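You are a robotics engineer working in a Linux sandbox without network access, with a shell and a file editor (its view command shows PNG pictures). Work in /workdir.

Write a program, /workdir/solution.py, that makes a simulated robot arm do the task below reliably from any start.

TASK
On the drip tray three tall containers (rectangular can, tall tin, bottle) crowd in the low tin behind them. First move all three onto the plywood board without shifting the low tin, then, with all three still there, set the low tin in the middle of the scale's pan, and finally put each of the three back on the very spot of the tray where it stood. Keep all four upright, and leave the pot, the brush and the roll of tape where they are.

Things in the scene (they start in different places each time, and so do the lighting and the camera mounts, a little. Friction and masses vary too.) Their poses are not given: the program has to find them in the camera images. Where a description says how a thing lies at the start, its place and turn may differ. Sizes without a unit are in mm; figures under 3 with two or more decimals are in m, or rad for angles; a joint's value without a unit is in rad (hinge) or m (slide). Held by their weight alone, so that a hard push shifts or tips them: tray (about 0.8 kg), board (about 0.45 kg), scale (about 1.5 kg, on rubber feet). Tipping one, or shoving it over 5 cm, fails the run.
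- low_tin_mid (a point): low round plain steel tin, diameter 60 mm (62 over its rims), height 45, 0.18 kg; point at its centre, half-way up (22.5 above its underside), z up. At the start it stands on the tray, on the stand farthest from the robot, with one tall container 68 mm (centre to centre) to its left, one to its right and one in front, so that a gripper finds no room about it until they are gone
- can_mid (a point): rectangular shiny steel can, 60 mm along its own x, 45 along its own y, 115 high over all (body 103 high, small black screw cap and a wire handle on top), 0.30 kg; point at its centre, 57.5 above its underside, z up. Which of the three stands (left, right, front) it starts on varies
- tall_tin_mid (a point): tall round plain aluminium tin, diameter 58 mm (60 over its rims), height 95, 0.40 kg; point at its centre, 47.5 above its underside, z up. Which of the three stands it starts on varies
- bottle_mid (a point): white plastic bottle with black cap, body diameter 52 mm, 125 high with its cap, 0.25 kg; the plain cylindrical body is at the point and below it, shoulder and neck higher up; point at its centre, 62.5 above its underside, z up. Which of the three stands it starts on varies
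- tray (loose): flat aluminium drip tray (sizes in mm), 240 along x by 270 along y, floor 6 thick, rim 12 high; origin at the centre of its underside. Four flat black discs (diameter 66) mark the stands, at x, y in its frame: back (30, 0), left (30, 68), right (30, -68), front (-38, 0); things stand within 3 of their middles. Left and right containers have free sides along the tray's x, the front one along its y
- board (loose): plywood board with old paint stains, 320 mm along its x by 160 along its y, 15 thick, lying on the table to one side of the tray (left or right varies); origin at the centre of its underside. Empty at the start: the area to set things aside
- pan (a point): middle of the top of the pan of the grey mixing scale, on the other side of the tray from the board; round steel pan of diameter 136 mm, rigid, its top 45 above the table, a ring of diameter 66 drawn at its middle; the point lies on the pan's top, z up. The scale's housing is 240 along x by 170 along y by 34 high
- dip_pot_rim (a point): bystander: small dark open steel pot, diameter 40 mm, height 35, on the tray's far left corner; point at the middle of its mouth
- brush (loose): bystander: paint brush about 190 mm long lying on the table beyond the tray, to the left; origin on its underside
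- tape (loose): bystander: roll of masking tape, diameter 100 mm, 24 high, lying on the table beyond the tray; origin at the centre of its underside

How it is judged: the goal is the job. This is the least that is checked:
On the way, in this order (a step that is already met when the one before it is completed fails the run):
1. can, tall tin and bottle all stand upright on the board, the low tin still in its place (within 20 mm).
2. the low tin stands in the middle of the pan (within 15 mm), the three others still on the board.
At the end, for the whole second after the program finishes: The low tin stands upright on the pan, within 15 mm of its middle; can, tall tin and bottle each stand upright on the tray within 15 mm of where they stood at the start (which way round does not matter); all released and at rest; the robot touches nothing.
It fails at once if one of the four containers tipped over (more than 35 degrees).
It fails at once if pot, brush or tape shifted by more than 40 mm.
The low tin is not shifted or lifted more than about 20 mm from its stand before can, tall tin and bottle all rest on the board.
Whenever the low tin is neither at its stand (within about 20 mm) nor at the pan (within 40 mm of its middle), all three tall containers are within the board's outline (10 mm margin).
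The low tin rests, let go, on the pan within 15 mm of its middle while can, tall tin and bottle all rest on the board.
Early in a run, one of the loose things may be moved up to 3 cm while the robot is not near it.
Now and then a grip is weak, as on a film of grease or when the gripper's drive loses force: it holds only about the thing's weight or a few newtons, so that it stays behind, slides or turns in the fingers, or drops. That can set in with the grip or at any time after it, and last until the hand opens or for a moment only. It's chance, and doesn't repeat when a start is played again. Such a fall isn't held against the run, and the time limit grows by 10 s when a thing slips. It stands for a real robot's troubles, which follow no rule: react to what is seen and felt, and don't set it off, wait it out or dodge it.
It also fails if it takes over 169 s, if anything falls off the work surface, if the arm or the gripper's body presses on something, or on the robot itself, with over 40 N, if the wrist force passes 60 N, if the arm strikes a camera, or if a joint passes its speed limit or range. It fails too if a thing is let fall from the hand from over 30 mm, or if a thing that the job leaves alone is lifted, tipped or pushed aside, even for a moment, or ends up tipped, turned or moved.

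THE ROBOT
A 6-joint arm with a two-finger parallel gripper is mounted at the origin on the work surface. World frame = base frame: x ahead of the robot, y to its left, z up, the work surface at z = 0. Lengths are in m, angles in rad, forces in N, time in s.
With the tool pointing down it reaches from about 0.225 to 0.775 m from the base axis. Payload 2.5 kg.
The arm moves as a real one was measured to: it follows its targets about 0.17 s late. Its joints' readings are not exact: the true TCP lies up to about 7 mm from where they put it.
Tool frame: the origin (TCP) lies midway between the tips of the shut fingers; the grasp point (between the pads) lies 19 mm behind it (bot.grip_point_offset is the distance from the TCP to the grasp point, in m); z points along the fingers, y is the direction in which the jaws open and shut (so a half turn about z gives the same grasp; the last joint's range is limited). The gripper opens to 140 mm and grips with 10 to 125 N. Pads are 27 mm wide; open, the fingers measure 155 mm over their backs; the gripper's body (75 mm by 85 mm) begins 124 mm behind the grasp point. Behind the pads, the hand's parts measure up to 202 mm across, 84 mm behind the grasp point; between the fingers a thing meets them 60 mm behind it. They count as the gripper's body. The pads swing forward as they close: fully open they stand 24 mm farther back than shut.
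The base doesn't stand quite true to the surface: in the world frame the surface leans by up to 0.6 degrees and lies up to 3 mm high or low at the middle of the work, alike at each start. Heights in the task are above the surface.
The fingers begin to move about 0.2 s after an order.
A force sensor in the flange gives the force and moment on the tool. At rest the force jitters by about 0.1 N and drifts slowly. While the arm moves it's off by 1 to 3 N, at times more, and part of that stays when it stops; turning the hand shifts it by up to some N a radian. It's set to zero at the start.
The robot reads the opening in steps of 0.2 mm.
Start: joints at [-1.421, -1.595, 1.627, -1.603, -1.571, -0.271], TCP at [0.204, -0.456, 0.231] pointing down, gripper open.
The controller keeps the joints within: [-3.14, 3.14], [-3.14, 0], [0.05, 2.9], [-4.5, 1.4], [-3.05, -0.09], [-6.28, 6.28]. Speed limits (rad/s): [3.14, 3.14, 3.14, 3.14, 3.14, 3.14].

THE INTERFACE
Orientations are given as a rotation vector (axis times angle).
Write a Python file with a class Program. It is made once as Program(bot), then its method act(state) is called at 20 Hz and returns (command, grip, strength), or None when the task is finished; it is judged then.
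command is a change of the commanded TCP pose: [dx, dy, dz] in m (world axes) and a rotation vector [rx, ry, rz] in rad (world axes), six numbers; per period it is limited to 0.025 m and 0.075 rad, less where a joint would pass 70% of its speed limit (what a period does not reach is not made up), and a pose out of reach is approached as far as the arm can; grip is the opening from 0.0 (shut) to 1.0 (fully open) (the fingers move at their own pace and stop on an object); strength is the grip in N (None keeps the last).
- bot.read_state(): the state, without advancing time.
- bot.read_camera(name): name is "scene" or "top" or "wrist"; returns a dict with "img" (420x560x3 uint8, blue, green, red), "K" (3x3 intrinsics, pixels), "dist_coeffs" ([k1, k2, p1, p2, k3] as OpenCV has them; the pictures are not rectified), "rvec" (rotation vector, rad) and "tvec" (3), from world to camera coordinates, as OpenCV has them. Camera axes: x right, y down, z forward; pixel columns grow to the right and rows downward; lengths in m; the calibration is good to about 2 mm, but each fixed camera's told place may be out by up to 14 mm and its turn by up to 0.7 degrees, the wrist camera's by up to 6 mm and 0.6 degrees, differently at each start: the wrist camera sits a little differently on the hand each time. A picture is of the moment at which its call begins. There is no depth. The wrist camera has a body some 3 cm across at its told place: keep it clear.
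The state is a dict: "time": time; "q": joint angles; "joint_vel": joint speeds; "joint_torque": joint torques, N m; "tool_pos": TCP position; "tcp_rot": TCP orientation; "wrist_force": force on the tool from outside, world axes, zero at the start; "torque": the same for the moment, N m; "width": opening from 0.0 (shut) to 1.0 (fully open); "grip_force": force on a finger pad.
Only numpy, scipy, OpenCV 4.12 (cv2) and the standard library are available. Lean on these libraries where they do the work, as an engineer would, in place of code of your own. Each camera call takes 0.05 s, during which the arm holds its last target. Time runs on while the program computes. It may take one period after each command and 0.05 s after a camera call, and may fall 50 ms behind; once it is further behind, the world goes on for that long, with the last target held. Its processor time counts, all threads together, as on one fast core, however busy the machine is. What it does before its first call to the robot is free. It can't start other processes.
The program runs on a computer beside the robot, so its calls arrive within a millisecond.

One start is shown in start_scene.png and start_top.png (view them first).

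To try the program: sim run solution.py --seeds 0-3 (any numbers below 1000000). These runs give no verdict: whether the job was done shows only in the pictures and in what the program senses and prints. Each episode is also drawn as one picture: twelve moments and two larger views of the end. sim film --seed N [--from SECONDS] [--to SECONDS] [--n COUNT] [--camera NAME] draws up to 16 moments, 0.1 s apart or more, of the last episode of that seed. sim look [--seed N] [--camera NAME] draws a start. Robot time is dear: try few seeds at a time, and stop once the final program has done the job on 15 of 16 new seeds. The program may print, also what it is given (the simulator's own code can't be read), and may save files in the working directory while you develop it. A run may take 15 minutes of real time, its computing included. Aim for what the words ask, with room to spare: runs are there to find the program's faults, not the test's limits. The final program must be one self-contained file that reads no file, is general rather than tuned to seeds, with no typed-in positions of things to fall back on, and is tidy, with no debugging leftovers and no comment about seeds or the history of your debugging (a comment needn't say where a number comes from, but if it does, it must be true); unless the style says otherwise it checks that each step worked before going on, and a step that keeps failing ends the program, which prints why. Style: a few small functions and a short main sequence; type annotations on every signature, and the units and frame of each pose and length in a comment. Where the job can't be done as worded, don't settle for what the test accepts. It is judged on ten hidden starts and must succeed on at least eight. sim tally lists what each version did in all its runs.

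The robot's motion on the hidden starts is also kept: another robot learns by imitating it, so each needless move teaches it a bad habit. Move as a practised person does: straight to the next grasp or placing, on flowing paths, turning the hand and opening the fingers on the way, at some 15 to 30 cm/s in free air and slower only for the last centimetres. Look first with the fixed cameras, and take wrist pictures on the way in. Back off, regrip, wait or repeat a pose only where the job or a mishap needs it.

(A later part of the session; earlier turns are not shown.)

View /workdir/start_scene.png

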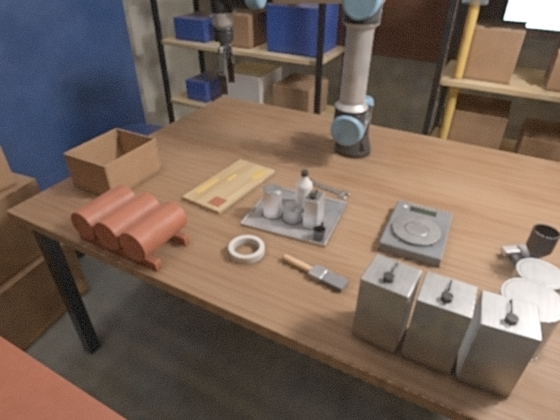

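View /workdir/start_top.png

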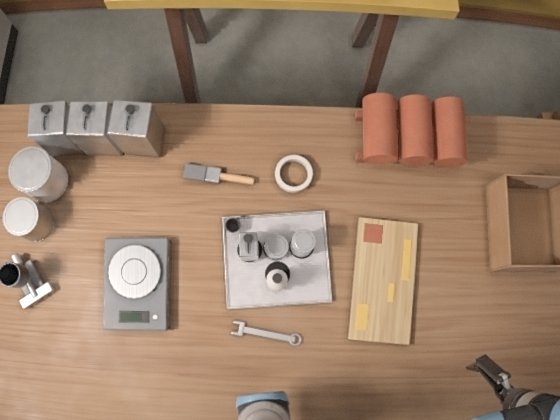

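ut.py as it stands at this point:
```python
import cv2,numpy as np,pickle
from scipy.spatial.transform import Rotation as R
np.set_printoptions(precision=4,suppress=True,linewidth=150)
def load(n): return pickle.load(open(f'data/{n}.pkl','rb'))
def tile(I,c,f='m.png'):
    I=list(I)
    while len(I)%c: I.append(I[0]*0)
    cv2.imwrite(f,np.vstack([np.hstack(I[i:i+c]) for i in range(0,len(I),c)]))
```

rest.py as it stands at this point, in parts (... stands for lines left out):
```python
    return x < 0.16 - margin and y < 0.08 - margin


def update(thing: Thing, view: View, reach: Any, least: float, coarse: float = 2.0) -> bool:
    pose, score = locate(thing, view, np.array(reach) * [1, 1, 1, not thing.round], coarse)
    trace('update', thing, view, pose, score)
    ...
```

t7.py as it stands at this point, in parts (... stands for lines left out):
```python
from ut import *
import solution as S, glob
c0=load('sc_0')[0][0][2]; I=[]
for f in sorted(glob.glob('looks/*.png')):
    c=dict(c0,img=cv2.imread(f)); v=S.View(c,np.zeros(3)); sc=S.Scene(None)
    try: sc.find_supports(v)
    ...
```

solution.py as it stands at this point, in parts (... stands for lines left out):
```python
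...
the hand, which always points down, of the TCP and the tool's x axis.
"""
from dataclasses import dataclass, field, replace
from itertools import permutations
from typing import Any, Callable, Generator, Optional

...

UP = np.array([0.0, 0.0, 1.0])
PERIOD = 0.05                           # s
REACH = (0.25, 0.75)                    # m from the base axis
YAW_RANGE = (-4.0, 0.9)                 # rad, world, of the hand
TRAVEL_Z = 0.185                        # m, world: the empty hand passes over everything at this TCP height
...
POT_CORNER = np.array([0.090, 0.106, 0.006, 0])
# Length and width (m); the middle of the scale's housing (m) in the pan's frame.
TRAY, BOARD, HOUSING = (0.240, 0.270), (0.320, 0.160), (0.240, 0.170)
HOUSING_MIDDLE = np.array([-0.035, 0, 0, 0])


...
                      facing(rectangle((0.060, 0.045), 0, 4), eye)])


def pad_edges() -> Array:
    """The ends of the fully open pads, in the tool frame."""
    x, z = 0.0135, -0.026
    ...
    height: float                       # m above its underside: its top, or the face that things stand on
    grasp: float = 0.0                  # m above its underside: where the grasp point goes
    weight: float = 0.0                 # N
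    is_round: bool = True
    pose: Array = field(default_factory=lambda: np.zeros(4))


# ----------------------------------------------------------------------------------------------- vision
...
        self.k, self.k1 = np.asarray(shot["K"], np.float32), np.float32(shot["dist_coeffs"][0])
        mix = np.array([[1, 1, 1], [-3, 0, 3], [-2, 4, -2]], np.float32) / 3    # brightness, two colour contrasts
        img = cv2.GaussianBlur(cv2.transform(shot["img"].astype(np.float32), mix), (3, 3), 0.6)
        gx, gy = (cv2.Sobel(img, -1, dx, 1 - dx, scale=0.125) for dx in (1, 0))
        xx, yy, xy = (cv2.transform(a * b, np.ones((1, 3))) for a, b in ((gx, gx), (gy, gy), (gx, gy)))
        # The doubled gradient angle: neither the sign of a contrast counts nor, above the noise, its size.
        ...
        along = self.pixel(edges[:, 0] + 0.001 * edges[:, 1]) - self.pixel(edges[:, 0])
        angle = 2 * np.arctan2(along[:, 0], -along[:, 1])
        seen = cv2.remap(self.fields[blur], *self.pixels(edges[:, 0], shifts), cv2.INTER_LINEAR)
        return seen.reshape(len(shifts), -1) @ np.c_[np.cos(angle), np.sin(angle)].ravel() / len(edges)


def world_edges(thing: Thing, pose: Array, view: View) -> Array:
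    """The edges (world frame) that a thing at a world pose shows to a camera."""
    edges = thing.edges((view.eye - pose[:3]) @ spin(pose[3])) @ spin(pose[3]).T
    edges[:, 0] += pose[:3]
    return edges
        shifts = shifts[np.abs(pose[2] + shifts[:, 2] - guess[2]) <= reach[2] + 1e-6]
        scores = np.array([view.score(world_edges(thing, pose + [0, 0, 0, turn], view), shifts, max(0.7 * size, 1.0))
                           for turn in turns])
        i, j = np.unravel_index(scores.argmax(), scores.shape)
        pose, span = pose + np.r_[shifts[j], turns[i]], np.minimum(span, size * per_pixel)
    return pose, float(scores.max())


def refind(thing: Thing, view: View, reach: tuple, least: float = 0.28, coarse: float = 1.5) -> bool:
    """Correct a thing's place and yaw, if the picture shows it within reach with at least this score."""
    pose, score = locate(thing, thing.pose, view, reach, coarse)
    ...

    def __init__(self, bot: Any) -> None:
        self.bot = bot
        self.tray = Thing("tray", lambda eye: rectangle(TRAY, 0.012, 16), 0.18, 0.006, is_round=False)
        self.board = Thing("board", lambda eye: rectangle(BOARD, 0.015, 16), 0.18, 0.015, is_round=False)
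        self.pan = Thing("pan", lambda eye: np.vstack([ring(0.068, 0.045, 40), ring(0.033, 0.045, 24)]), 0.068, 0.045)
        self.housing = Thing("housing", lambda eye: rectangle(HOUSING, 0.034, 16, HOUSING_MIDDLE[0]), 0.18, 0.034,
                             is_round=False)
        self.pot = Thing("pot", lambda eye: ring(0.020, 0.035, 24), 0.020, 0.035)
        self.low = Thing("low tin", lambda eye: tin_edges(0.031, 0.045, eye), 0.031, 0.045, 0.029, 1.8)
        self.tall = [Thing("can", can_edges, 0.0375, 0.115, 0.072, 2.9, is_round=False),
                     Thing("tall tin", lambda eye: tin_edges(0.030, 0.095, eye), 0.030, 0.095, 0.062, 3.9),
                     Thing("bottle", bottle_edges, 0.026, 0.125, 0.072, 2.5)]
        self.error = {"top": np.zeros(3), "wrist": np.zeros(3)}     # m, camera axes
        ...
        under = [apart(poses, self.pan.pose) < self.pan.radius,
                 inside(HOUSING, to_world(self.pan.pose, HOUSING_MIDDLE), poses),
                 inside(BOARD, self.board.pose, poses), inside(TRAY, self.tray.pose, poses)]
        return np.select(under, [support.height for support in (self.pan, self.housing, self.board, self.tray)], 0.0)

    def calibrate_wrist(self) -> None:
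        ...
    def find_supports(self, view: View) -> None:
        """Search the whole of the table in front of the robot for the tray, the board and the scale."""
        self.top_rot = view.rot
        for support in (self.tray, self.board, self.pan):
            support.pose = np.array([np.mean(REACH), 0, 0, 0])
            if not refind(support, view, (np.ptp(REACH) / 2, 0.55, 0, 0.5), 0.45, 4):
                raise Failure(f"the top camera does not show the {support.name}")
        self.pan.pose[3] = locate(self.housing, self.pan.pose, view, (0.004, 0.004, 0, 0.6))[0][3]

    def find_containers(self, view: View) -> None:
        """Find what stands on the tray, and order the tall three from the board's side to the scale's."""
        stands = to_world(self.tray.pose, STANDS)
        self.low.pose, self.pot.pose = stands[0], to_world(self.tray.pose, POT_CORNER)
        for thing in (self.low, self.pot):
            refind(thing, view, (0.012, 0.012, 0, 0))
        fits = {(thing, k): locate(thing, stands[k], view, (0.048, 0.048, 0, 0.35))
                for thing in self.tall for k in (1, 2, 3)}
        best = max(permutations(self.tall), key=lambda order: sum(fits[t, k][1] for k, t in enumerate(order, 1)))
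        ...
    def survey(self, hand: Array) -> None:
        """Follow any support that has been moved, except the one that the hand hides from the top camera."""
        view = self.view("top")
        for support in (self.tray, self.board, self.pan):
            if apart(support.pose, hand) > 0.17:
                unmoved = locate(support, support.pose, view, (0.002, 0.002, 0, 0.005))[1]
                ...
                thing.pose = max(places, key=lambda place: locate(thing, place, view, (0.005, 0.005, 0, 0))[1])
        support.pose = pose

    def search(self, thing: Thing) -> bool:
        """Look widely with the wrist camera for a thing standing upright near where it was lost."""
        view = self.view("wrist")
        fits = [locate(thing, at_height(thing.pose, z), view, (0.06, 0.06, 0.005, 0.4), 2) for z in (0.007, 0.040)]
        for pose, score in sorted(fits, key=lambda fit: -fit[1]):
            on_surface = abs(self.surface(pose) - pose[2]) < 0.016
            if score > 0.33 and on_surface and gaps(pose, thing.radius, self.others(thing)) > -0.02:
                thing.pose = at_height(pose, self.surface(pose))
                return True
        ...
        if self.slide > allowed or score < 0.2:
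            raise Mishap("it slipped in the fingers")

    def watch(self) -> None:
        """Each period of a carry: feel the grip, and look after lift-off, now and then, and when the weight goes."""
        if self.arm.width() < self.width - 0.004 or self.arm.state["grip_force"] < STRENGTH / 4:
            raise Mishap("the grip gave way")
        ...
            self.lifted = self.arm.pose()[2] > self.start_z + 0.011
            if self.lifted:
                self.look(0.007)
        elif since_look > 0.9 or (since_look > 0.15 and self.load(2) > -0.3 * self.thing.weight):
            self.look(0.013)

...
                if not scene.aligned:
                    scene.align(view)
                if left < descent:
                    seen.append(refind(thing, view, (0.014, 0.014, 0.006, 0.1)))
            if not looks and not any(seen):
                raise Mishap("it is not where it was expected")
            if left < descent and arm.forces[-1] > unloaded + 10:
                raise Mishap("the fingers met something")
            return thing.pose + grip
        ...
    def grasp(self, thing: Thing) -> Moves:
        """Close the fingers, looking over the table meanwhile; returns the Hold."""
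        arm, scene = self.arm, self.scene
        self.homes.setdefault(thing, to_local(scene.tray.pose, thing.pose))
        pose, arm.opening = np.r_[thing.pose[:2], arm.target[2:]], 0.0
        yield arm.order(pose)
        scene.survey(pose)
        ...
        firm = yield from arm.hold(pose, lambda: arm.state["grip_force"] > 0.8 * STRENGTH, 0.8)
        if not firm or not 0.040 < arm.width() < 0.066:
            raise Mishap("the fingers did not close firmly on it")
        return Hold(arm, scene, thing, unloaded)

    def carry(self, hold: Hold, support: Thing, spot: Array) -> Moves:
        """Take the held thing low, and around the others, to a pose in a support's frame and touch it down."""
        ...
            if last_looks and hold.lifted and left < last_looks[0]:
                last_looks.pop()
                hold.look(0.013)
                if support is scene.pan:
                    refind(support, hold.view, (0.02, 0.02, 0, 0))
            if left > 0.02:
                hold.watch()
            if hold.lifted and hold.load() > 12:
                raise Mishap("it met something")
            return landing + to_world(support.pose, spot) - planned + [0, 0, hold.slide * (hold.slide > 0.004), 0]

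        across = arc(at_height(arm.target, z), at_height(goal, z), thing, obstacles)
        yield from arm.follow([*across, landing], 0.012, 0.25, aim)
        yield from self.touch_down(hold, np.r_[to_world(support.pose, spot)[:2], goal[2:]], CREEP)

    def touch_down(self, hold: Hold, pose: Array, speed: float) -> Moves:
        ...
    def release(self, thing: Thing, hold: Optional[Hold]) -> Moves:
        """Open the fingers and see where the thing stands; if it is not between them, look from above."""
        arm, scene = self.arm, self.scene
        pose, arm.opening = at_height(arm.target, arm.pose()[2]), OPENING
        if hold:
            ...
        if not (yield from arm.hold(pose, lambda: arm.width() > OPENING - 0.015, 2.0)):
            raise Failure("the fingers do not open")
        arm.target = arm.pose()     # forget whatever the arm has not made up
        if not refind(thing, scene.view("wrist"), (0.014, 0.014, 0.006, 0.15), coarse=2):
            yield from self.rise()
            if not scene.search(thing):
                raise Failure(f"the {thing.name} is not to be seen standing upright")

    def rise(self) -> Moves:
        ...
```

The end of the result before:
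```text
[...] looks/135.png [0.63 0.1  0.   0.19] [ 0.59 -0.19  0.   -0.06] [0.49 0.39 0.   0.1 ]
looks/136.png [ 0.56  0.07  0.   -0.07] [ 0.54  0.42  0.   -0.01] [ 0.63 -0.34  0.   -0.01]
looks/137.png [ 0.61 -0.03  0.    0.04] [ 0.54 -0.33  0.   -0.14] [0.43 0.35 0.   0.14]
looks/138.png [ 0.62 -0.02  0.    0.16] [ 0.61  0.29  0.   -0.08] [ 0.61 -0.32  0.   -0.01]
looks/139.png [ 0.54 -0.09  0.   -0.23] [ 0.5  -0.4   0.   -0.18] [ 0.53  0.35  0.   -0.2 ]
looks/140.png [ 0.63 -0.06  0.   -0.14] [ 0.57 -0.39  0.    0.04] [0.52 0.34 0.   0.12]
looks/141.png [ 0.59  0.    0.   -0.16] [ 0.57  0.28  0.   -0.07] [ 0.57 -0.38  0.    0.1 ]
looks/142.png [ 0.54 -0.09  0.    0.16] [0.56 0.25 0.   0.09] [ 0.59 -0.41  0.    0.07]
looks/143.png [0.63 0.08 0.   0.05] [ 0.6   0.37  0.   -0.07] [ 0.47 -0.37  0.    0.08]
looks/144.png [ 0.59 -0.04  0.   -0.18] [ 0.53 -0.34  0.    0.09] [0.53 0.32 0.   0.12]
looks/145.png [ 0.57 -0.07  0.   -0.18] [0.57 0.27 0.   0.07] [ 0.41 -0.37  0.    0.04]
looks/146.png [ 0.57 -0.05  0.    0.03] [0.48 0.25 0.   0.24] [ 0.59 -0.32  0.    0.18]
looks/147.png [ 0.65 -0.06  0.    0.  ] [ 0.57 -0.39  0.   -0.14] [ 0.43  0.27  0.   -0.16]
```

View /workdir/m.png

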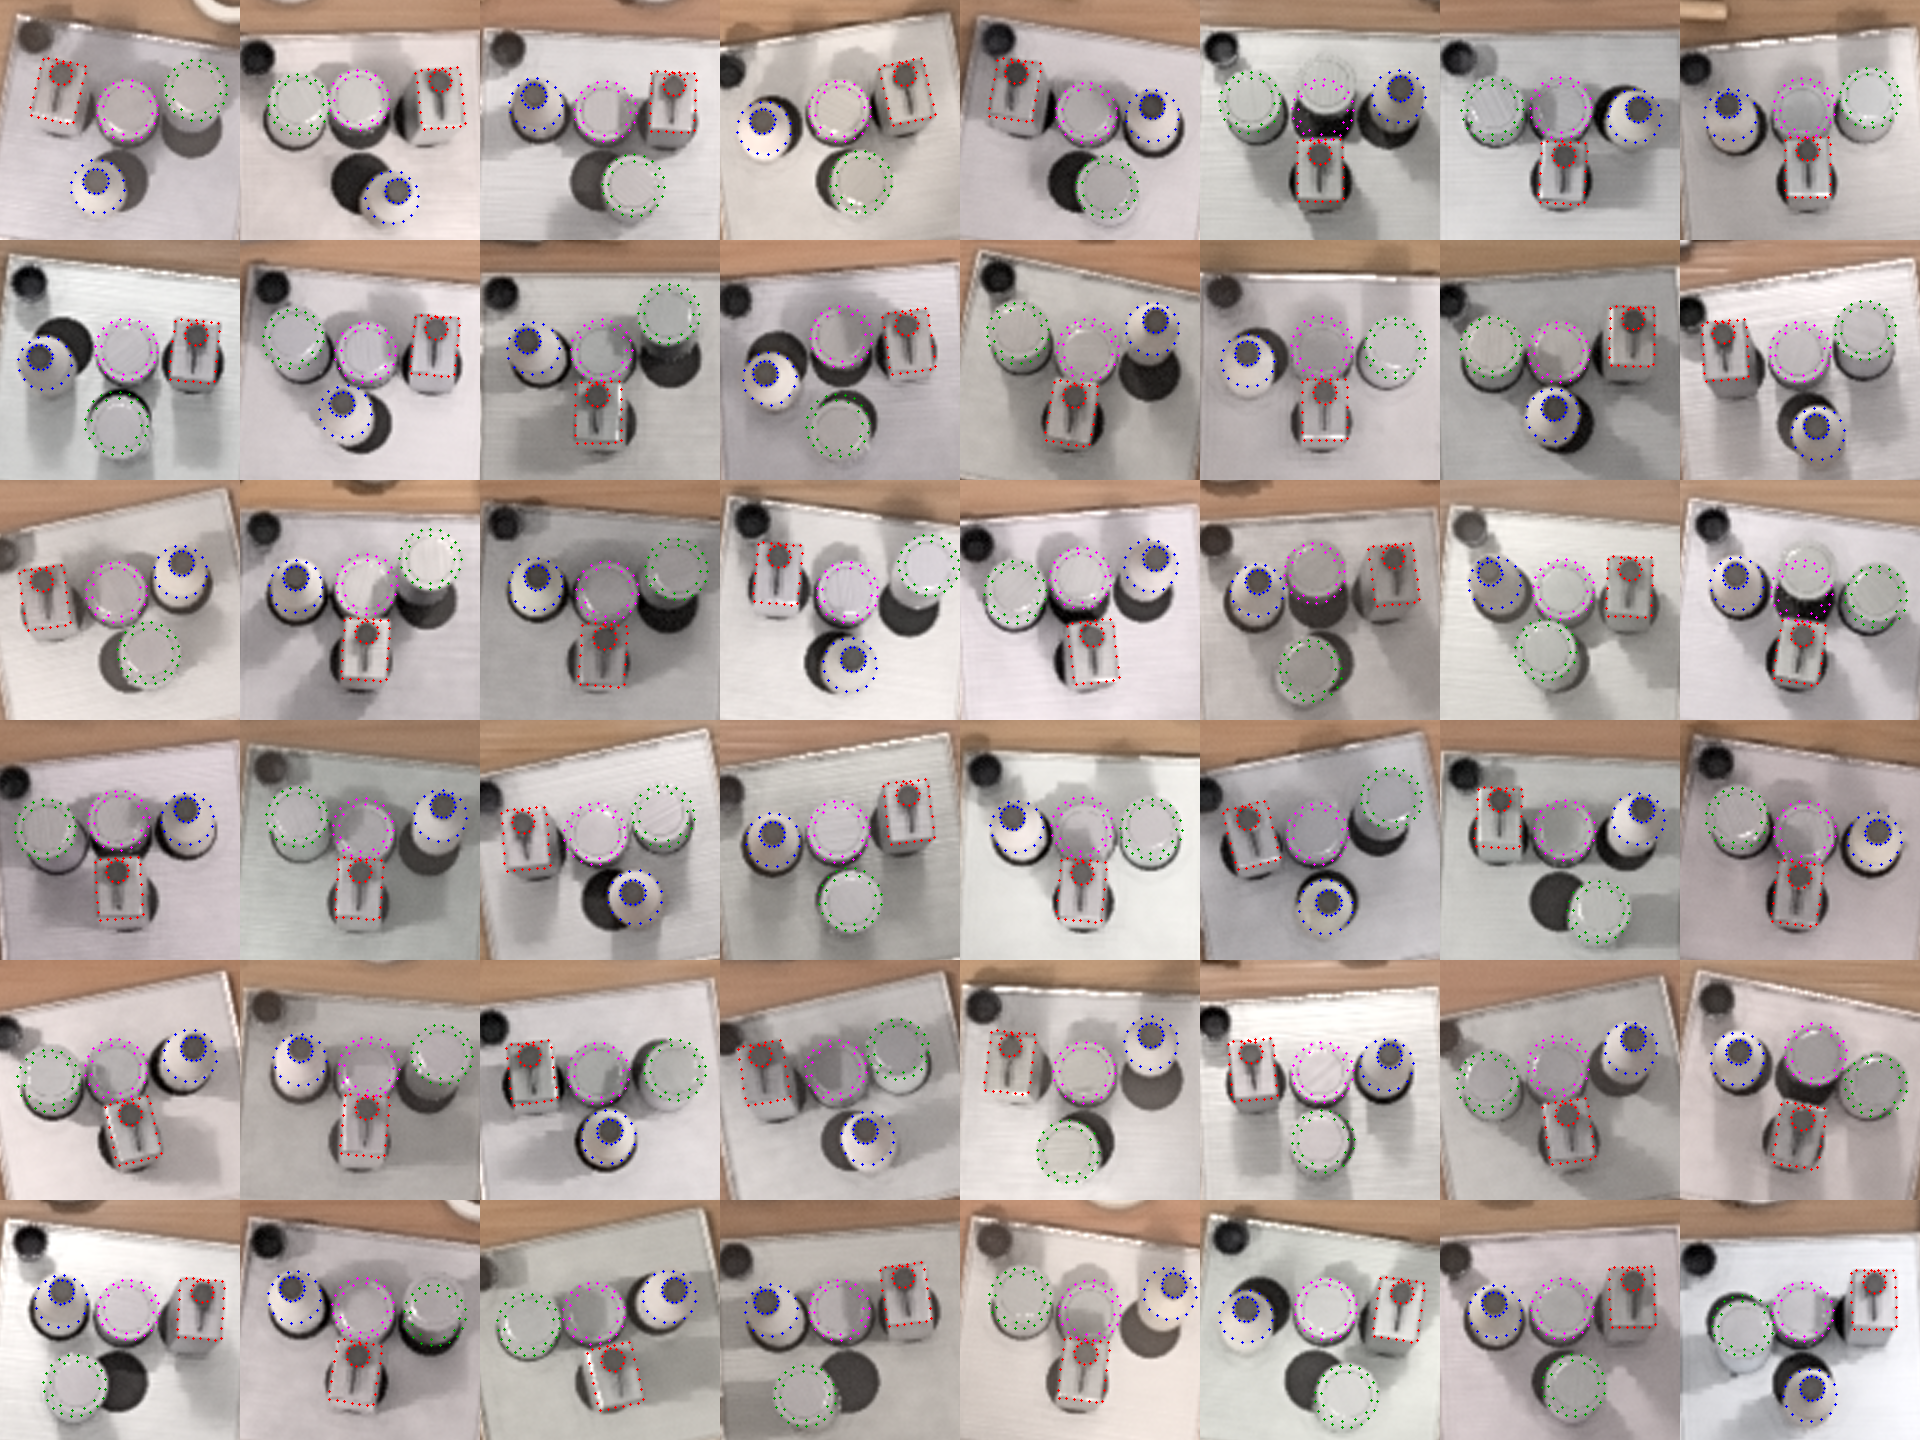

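```bash
cd /workdir; python3 - <<'E'
s=open('solution.py').read()
def rp(a,b):
    global s
    assert s.count(a)==1,(s.count(a),a); s=s.replace(a,b)
rp("REACH = (0.25, 0.75) ","REACH = (0.25, 0.76) ")
rp("[-0.035, 0, 0, 0]","[-0.030, 0, 0, 0]")
rp('''def pad_edges()''','''def tray_edges(eye: Array) -> Array:
    """The rim and, from close by, the black stands."""
    stands = [ring(0.033, z, 24) + [[x, y, 0], [0, 0, 0]] for x, y, z, _ in STANDS if eye[2] < 0.36]
    return np.vstack([rectangle(TRAY, 0.012, 16), *stands])


def pan_edges(eye: Array) -> Array:
    return np.vstack([ring(0.068, 0.045, 40), ring(0.033, 0.045, 24)])


def scale_edges(eye: Array) -> Array:
    """The pan and the housing, in the pan's frame."""
    return np.vstack([pan_edges(eye)[::2], rectangle(HOUSING, 0.034, 12, HOUSING_MIDDLE[0])])


def pad_edges()''')
rp('lambda eye: rectangle(TRAY, 0.012, 16), 0.18','tray_edges, 0.18')
rp('lambda eye: np.vstack([ring(0.068, 0.045, 40), ring(0.033, 0.045, 24)]), 0.068','pan_edges, 0.068')
rp('''        self.housing = Thing("housing", lambda eye: rectangle(HOUSING, 0.034, 16, HOUSING_MIDDLE[0]), 0.18, 0.034,
                             is_round=False)
''','''        self.scale = Thing("scale", scale_edges, 0.18, 0.034, is_round=False)
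''')
rp("(self.pan, self.housing, self.board","(self.pan, self.scale, self.board")
rp('''        for support in (self.tray, self.board, self.pan):
            support.pose = np.array([np.mean(REACH), 0, 0, 0])''','''        for support in (self.tray, self.board, self.scale):
            support.pose = np.array([np.mean(REACH), 0, 0, 0])''')
rp("        self.pan.pose[3] = locate(self.housing, self.pan.pose, view, (0.004, 0.004, 0, 0.6))[0][3]\n","        self.pan.pose = self.scale.pose\n")
rp("    is_round: bool = True\n","    is_round: bool = True\n    has_lid: bool = False               # a plain bright one, about as large as a black stand\n")
rp("0.045, 0.029, 1.8)","0.045, 0.029, 1.8, has_lid=True)")
rp('''Thing("tall tin", lambda eye: tin_edges(0.030, 0.095, eye), 0.030, 0.095, 0.062, 3.9)''','''Thing("tall tin", partial(tin_edges, 0.030, 0.095), 0.030, 0.095, 0.062, 3.9, has_lid=True)''')
rp('lambda eye: tin_edges(0.031, 0.045, eye)','partial(tin_edges, 0.031, 0.045)')
rp("from itertools","from functools import partial\nfrom itertools")
rp("        gx, gy = (cv2.Sobel","        self.dark = np.maximum(1 - img[..., 0] / np.percentile(img[::8, ::8, 0], 80), 0)     # 0 bright, 1 black\n        gx, gy = (cv2.Sobel")
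rp('''.ravel() / len(edges)
''','''.ravel() / len(edges)

    def darkness(self, points: Array, shifts: Array) -> Array:
        """How dark (0 to 1) the picture is at world points (m) moved by each world shift (m)."""
        return cv2.remap(self.dark, *self.pixels(points, shifts), cv2.INTER_LINEAR).mean(1)
''')
rp('''        i, j = np.unravel_index''','''        if thing.has_lid and reach[0] > 0.02:       # a wide search may stray onto a black stand
            scores -= 0.4 * view.darkness(pose[:3] + ring(0.018, thing.height, 12)[:, 0], shifts)
        i, j = np.unravel_index''')
rp('''        self.low.pose, self.pot.pose = stands[0], to_world(self.tray.pose, POT_CORNER)
        for thing in (self.low, self.pot):
            refind(thing, view, (0.012, 0.012, 0, 0))
''','''        self.pot.pose = locate(self.pot, to_world(self.tray.pose, POT_CORNER), view, (0.015, 0.015, 0, 0))[0]
        self.low.pose = locate(self.low, stands[0], view, (0.045, 0.03, 0, 0))[0]
''')
rp('''    def search(self, thing: Thing) -> bool:
        """Look widely with the wrist camera for a thing standing upright near where it was lost."""
        view = self.view("wrist")
''','''    def search(self, thing: Thing, view: View) -> bool:
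        """Look widely in a picture from above for a thing standing upright near where it was lost."""
''')
rp("if score > 0.33 and on_surface","if score > 0.28 and on_surface")
rp("least: float = 0.28, coarse","least: float, coarse")
rp('''                    seen.append(refind(thing, view, (0.014, 0.014, 0.006, 0.1)))
            if not looks and not any(seen):
                raise Mishap("it is not where it was expected")
''','''                    seen.append(refind(thing, view, (0.014, 0.014, 0.006, 0.1), 0.33))
                    if not any(seen) and (not looks or scene.search(thing, view)):
                        raise Mishap("it is not where it was expected")
''')
rp('''        self.homes.setdefault(thing, to_local(scene.tray.pose, thing.pose))
        pose, arm.opening''','''        pose, arm.opening''')
rp('''        return Hold(arm, scene, thing, unloaded)
''','''        hold = Hold(arm, scene, thing, unloaded)
        if thing not in self.homes:
            scene.sight_support(scene.tray, hold.view)
            self.homes[thing] = to_local(scene.tray.pose, thing.pose)
        return hold
''')
rp('''    def search(self''','''    def sight_support(self, support: Thing, wrist: View) -> None:
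        """Place the tray or the pan from a close wrist picture: this takes out the present error of the joints."""
        if support is not self.board:
            refind(support, wrist, (0.012, 0.012, 0, 0.02), 0.2, 2)

    def search(self''')
rp('''                if support is scene.pan:
                    refind(support, hold.view, (0.02, 0.02, 0, 0))
            if left > 0.02:
                hold.watch()
''','''                scene.sight_support(support, hold.view)
            if left > 0.02:
                hold.watch(left)
''')
rp('''        yield from self.touch_down(hold, np.r_[''','''        if support is not scene.board:
            scene.sight_support(support, scene.view("wrist"))
        yield from self.touch_down(hold, np.r_[''')
rp("return landing + to_world(support.pose, spot) - planned + [0, 0, hold.slide * (hold.slide > 0.004), 0]",
   "moved = (to_world(support.pose, spot) - planned)[:2]\n            return landing + np.r_[moved, hold.slide * (hold.slide > 0.004), 0]")
rp('''    def watch(self) -> None:
        """Each period of a carry: feel the grip, and look after lift-off, now and then, and when the weight goes."""''','''    def watch(self, left: float) -> None:
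        """With `left` m to go: feel the grip, and look after lift-off, on a long way, and when the weight goes."""''')
rp("elif since_look > 0.9 or (","elif (since_look > 0.8 and left > 0.18) or (")
rp('''        if not refind(thing, scene.view("wrist"), (0.014, 0.014, 0.006, 0.15), coarse=2):
            yield from self.rise()
            if not scene.search(thing):
''','''        low_down = pose[2] < thing.pose[2] + thing.height + 0.04
        if not (low_down and refind(thing, scene.view("wrist"), (0.014, 0.014, 0.006, 0.15), 0.3, 2)):
            yield from self.rise()
            if not scene.search(thing, scene.view("wrist")):
''')
open('solution.py','w').write(s)
E
python3 t7.py | awk '{print}' | grep -E "106|not"; cat > t8.py <<'E'
# offline planner check on the start pictures
from ut import *
import solution as S, glob
c0=load('sc_0')[0][0][2]; I=[]
for f in sorted(glob.glob('looks/*.png')):
    c=dict(c0,img=cv2.imread(f)); v=S.View(c,np.zeros(3)); sc=S.Scene(None); sc.find_supports(v); sc.find_containers(v)
    im=np.full((260,480,3),255,np.uint8); px=lambda p:np.int32(np.c_[240-np.atleast_2d(p)[:,1]*420,340-np.atleast_2d(p)[:,0]*420])
    for t in (sc.tray,sc.board,sc.pan):
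        for u in px(S.world_edges(t,t.pose,v)[:,0]): cv2.circle(im,tuple(u),1,(150,150,150),-1)
    for t in sc.others(None): cv2.circle(im,tuple(px(t.pose)[0]),int(t.radius*420),(0,0,0))
    yaw=-1.15; homes={t:t.pose for t in sc.tall}; G=[];F=[];C=[];turn=0;rmax=0;X=[]
    jobs=[(t,sc.board,x) for t,x in zip(sc.tall,(.09,0,-.09))]+[(sc.low,sc.pan,0)]+[(t,sc.tray,0) for t in sc.tall[::-1]]
    for k,(t,sup,x) in enumerate(jobs):
        ob=sc.others(t); g=S.turned_clear(t.pose+[0,0,.05,0],.05 if t.is_round else np.pi/2,yaw,ob); turn+=abs(g[3]-yaw); off=t.pose-g
        pl=S.to_world(sup.pose,S.free_slot(sc,t,x)) if sup is sc.board else S.at_height(sc.pan.pose,.045) if sup is sc.pan else homes[t]
        e=S.turned_clear(pl-off,np.pi if sup is sc.tray and not t.is_round else .05,g[3],ob); turn+=abs(e[3]-g[3]); yaw=e[3]
        z=max(g[2],e[2])+.022; a=S.arc(S.at_height(g,z),S.at_height(e,z),t,ob); tr,_=S.trajectory(np.array([g,*a,e]),.012,.25)
        F+=[S.finger_gaps(h,.092,[o for o in ob if o.grasp]) for h in (g,e)]; gp=S.gaps(tr,t.radius,ob); C.append(gp.min()-min(gp[0],gp[-1],.02)); rmax=max(rmax,np.hypot(*e[:2]))
        if sup is sc.board: G.append(gp[-1]); cv2.circle(im,tuple(px(e)[0]),int(t.radius*420),(0,0,200))
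        cv2.polylines(im,[px(tr)],False,(200,0,0) if k<4 else (0,160,0)); t.pose=e+off
    print(f[6:9],f'finger {min(F)*1000:.0f} path {min(C)*1000:.1f} slotgap {min(G)*1000:.0f} turn {turn:.1f} r {rmax:.3f}',end=' || ' if len(I)%2==0 else '\n'); cv2.putText(im,f[6:9],(5,15),0,.5,(0,0,0)); I.append(im)
tile(I[:24],4,'m2.png')
E
python3 t8.py
```

View /workdir/m.png

View /workdir/m2.png

```text
looks/106.png [ 0.55 -0.05  0.   -0.02] [ 0.48 -0.32  0.   -0.11] [ 0.51  0.37  0.   -0.05]
100 finger 21 path 0.0 slotgap 29 turn 3.0 r 0.736 || 101 finger 22 path 0.0 slotgap 8 turn 3.4 r 0.760
102 finger -2 path 0.0 slotgap 28 turn 3.1 r 0.750 || 103 finger 19 path 0.0 slotgap 27 turn 3.6 r 0.702
104 finger 23 path 0.0 slotgap 28 turn 4.0 r 0.760 || 105 finger 22 path 0.0 slotgap 28 turn 3.0 r 0.678
106 finger 13 path 0.0 slotgap 28 turn 3.7 r 0.661 || 107 finger 19 path 0.0 slotgap 28 turn 3.4 r 0.760
108 finger 22 path 0.0 slotgap 32 turn 5.7 r 0.715 || 109 finger 22 path 0.0 slotgap 8 turn 5.5 r 0.760
110 finger 23 path 0.0 slotgap 32 turn 4.0 r 0.755 || 111 finger 21 path 0.0 slotgap 28 turn 4.7 r 0.740
112 finger 22 path 0.0 slotgap 31 turn 5.7 r 0.705 || 113 finger 17 path 0.0 slotgap 28 turn 4.6 r 0.755
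114 finger 22 path 0.0 slotgap 32 turn 5.6 r 0.744 || 115 finger 22 path 0.0 slotgap 29 turn 3.0 r 0.757
116 finger 22 path 0.0 slotgap 28 turn 4.1 r 0.728 || 117 finger 22 path 0.0 slotgap 32 turn 5.6 r 0.704
118 finger 22 path 0.0 slotgap 28 turn 3.3 r 0.738 || 119 finger 22 path 0.0 slotgap 29 turn 3.7 r 0.674
120 finger 22 path 0.0 slotgap 31 turn 3.3 r 0.689 || 121 finger 22 path 0.0 slotgap 28 turn 4.0 r 0.759
122 finger 23 path 0.0 slotgap 27 turn 5.8 r 0.760 || 123 finger 19 path 0.0 slotgap 31 turn 3.4 r 0.675
124 finger 22 path 0.0 slotgap 28 turn 4.1 r 0.760 || 125 finger 23 path 0.0 slotgap 32 turn 4.7 r 0.749
126 finger 23 path 0.0 slotgap 29 turn 4.1 r 0.759 || 127 finger 22 path 0.0 slotgap 27 turn 5.6 r 0.705
128 finger 22 path 0.0 slotgap 27 turn 4.5 r 0.758 || 129 finger 20 path 0.0 slotgap 29 turn 2.4 r 0.675
130 finger 22 path 0.0 slotgap 28 turn 3.4 r 0.730 || 131 finger 22 path 0.0 slotgap 31 turn 4.7 r 0.670
132 finger 22 path 0.0 slotgap 31 turn 4.1 r 0.672 || 133 finger 22 path 0.0 slotgap 28 turn 3.3 r 0.705
134 finger 22 path 0.0 slotgap 29 turn 4.0 r 0.677 || 135 finger 22 path 0.0 slotgap 31 turn 4.5 r 0.709
136 finger 22 path 0.0 slotgap 28 turn 2.6 r 0.750 || 137 finger 23 path 0.0 slotgap 27 turn 6.0 r 0.711
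138 finger 22 path 0.0 slotgap 31 turn 4.5 r 0.754 || 139 finger 15 path 0.0 slotgap 28 turn 4.0 r 0.723
140 finger 22 path 0.0 slotgap 28 turn 3.5 r 0.756 || 141 finger 22 path 0.0 slotgap 28 turn 5.1 r 0.714
142 finger 22 path 0.0 slotgap 28 turn 4.3 r 0.715 || 143 finger 17 path 0.0 slotgap 27 turn 5.2 r 0.759
144 finger 19 path 0.0 slotgap 28 turn 2.7 r 0.701 || 145 finger 22 path 0.0 slotgap 33 turn 3.9 r 0.713
146 finger 22 path 0.0 slotgap 32 turn 4.3 r 0.674 || 147 finger 22 path 0.0 slotgap 29 turn 4.2 r 0.758
```

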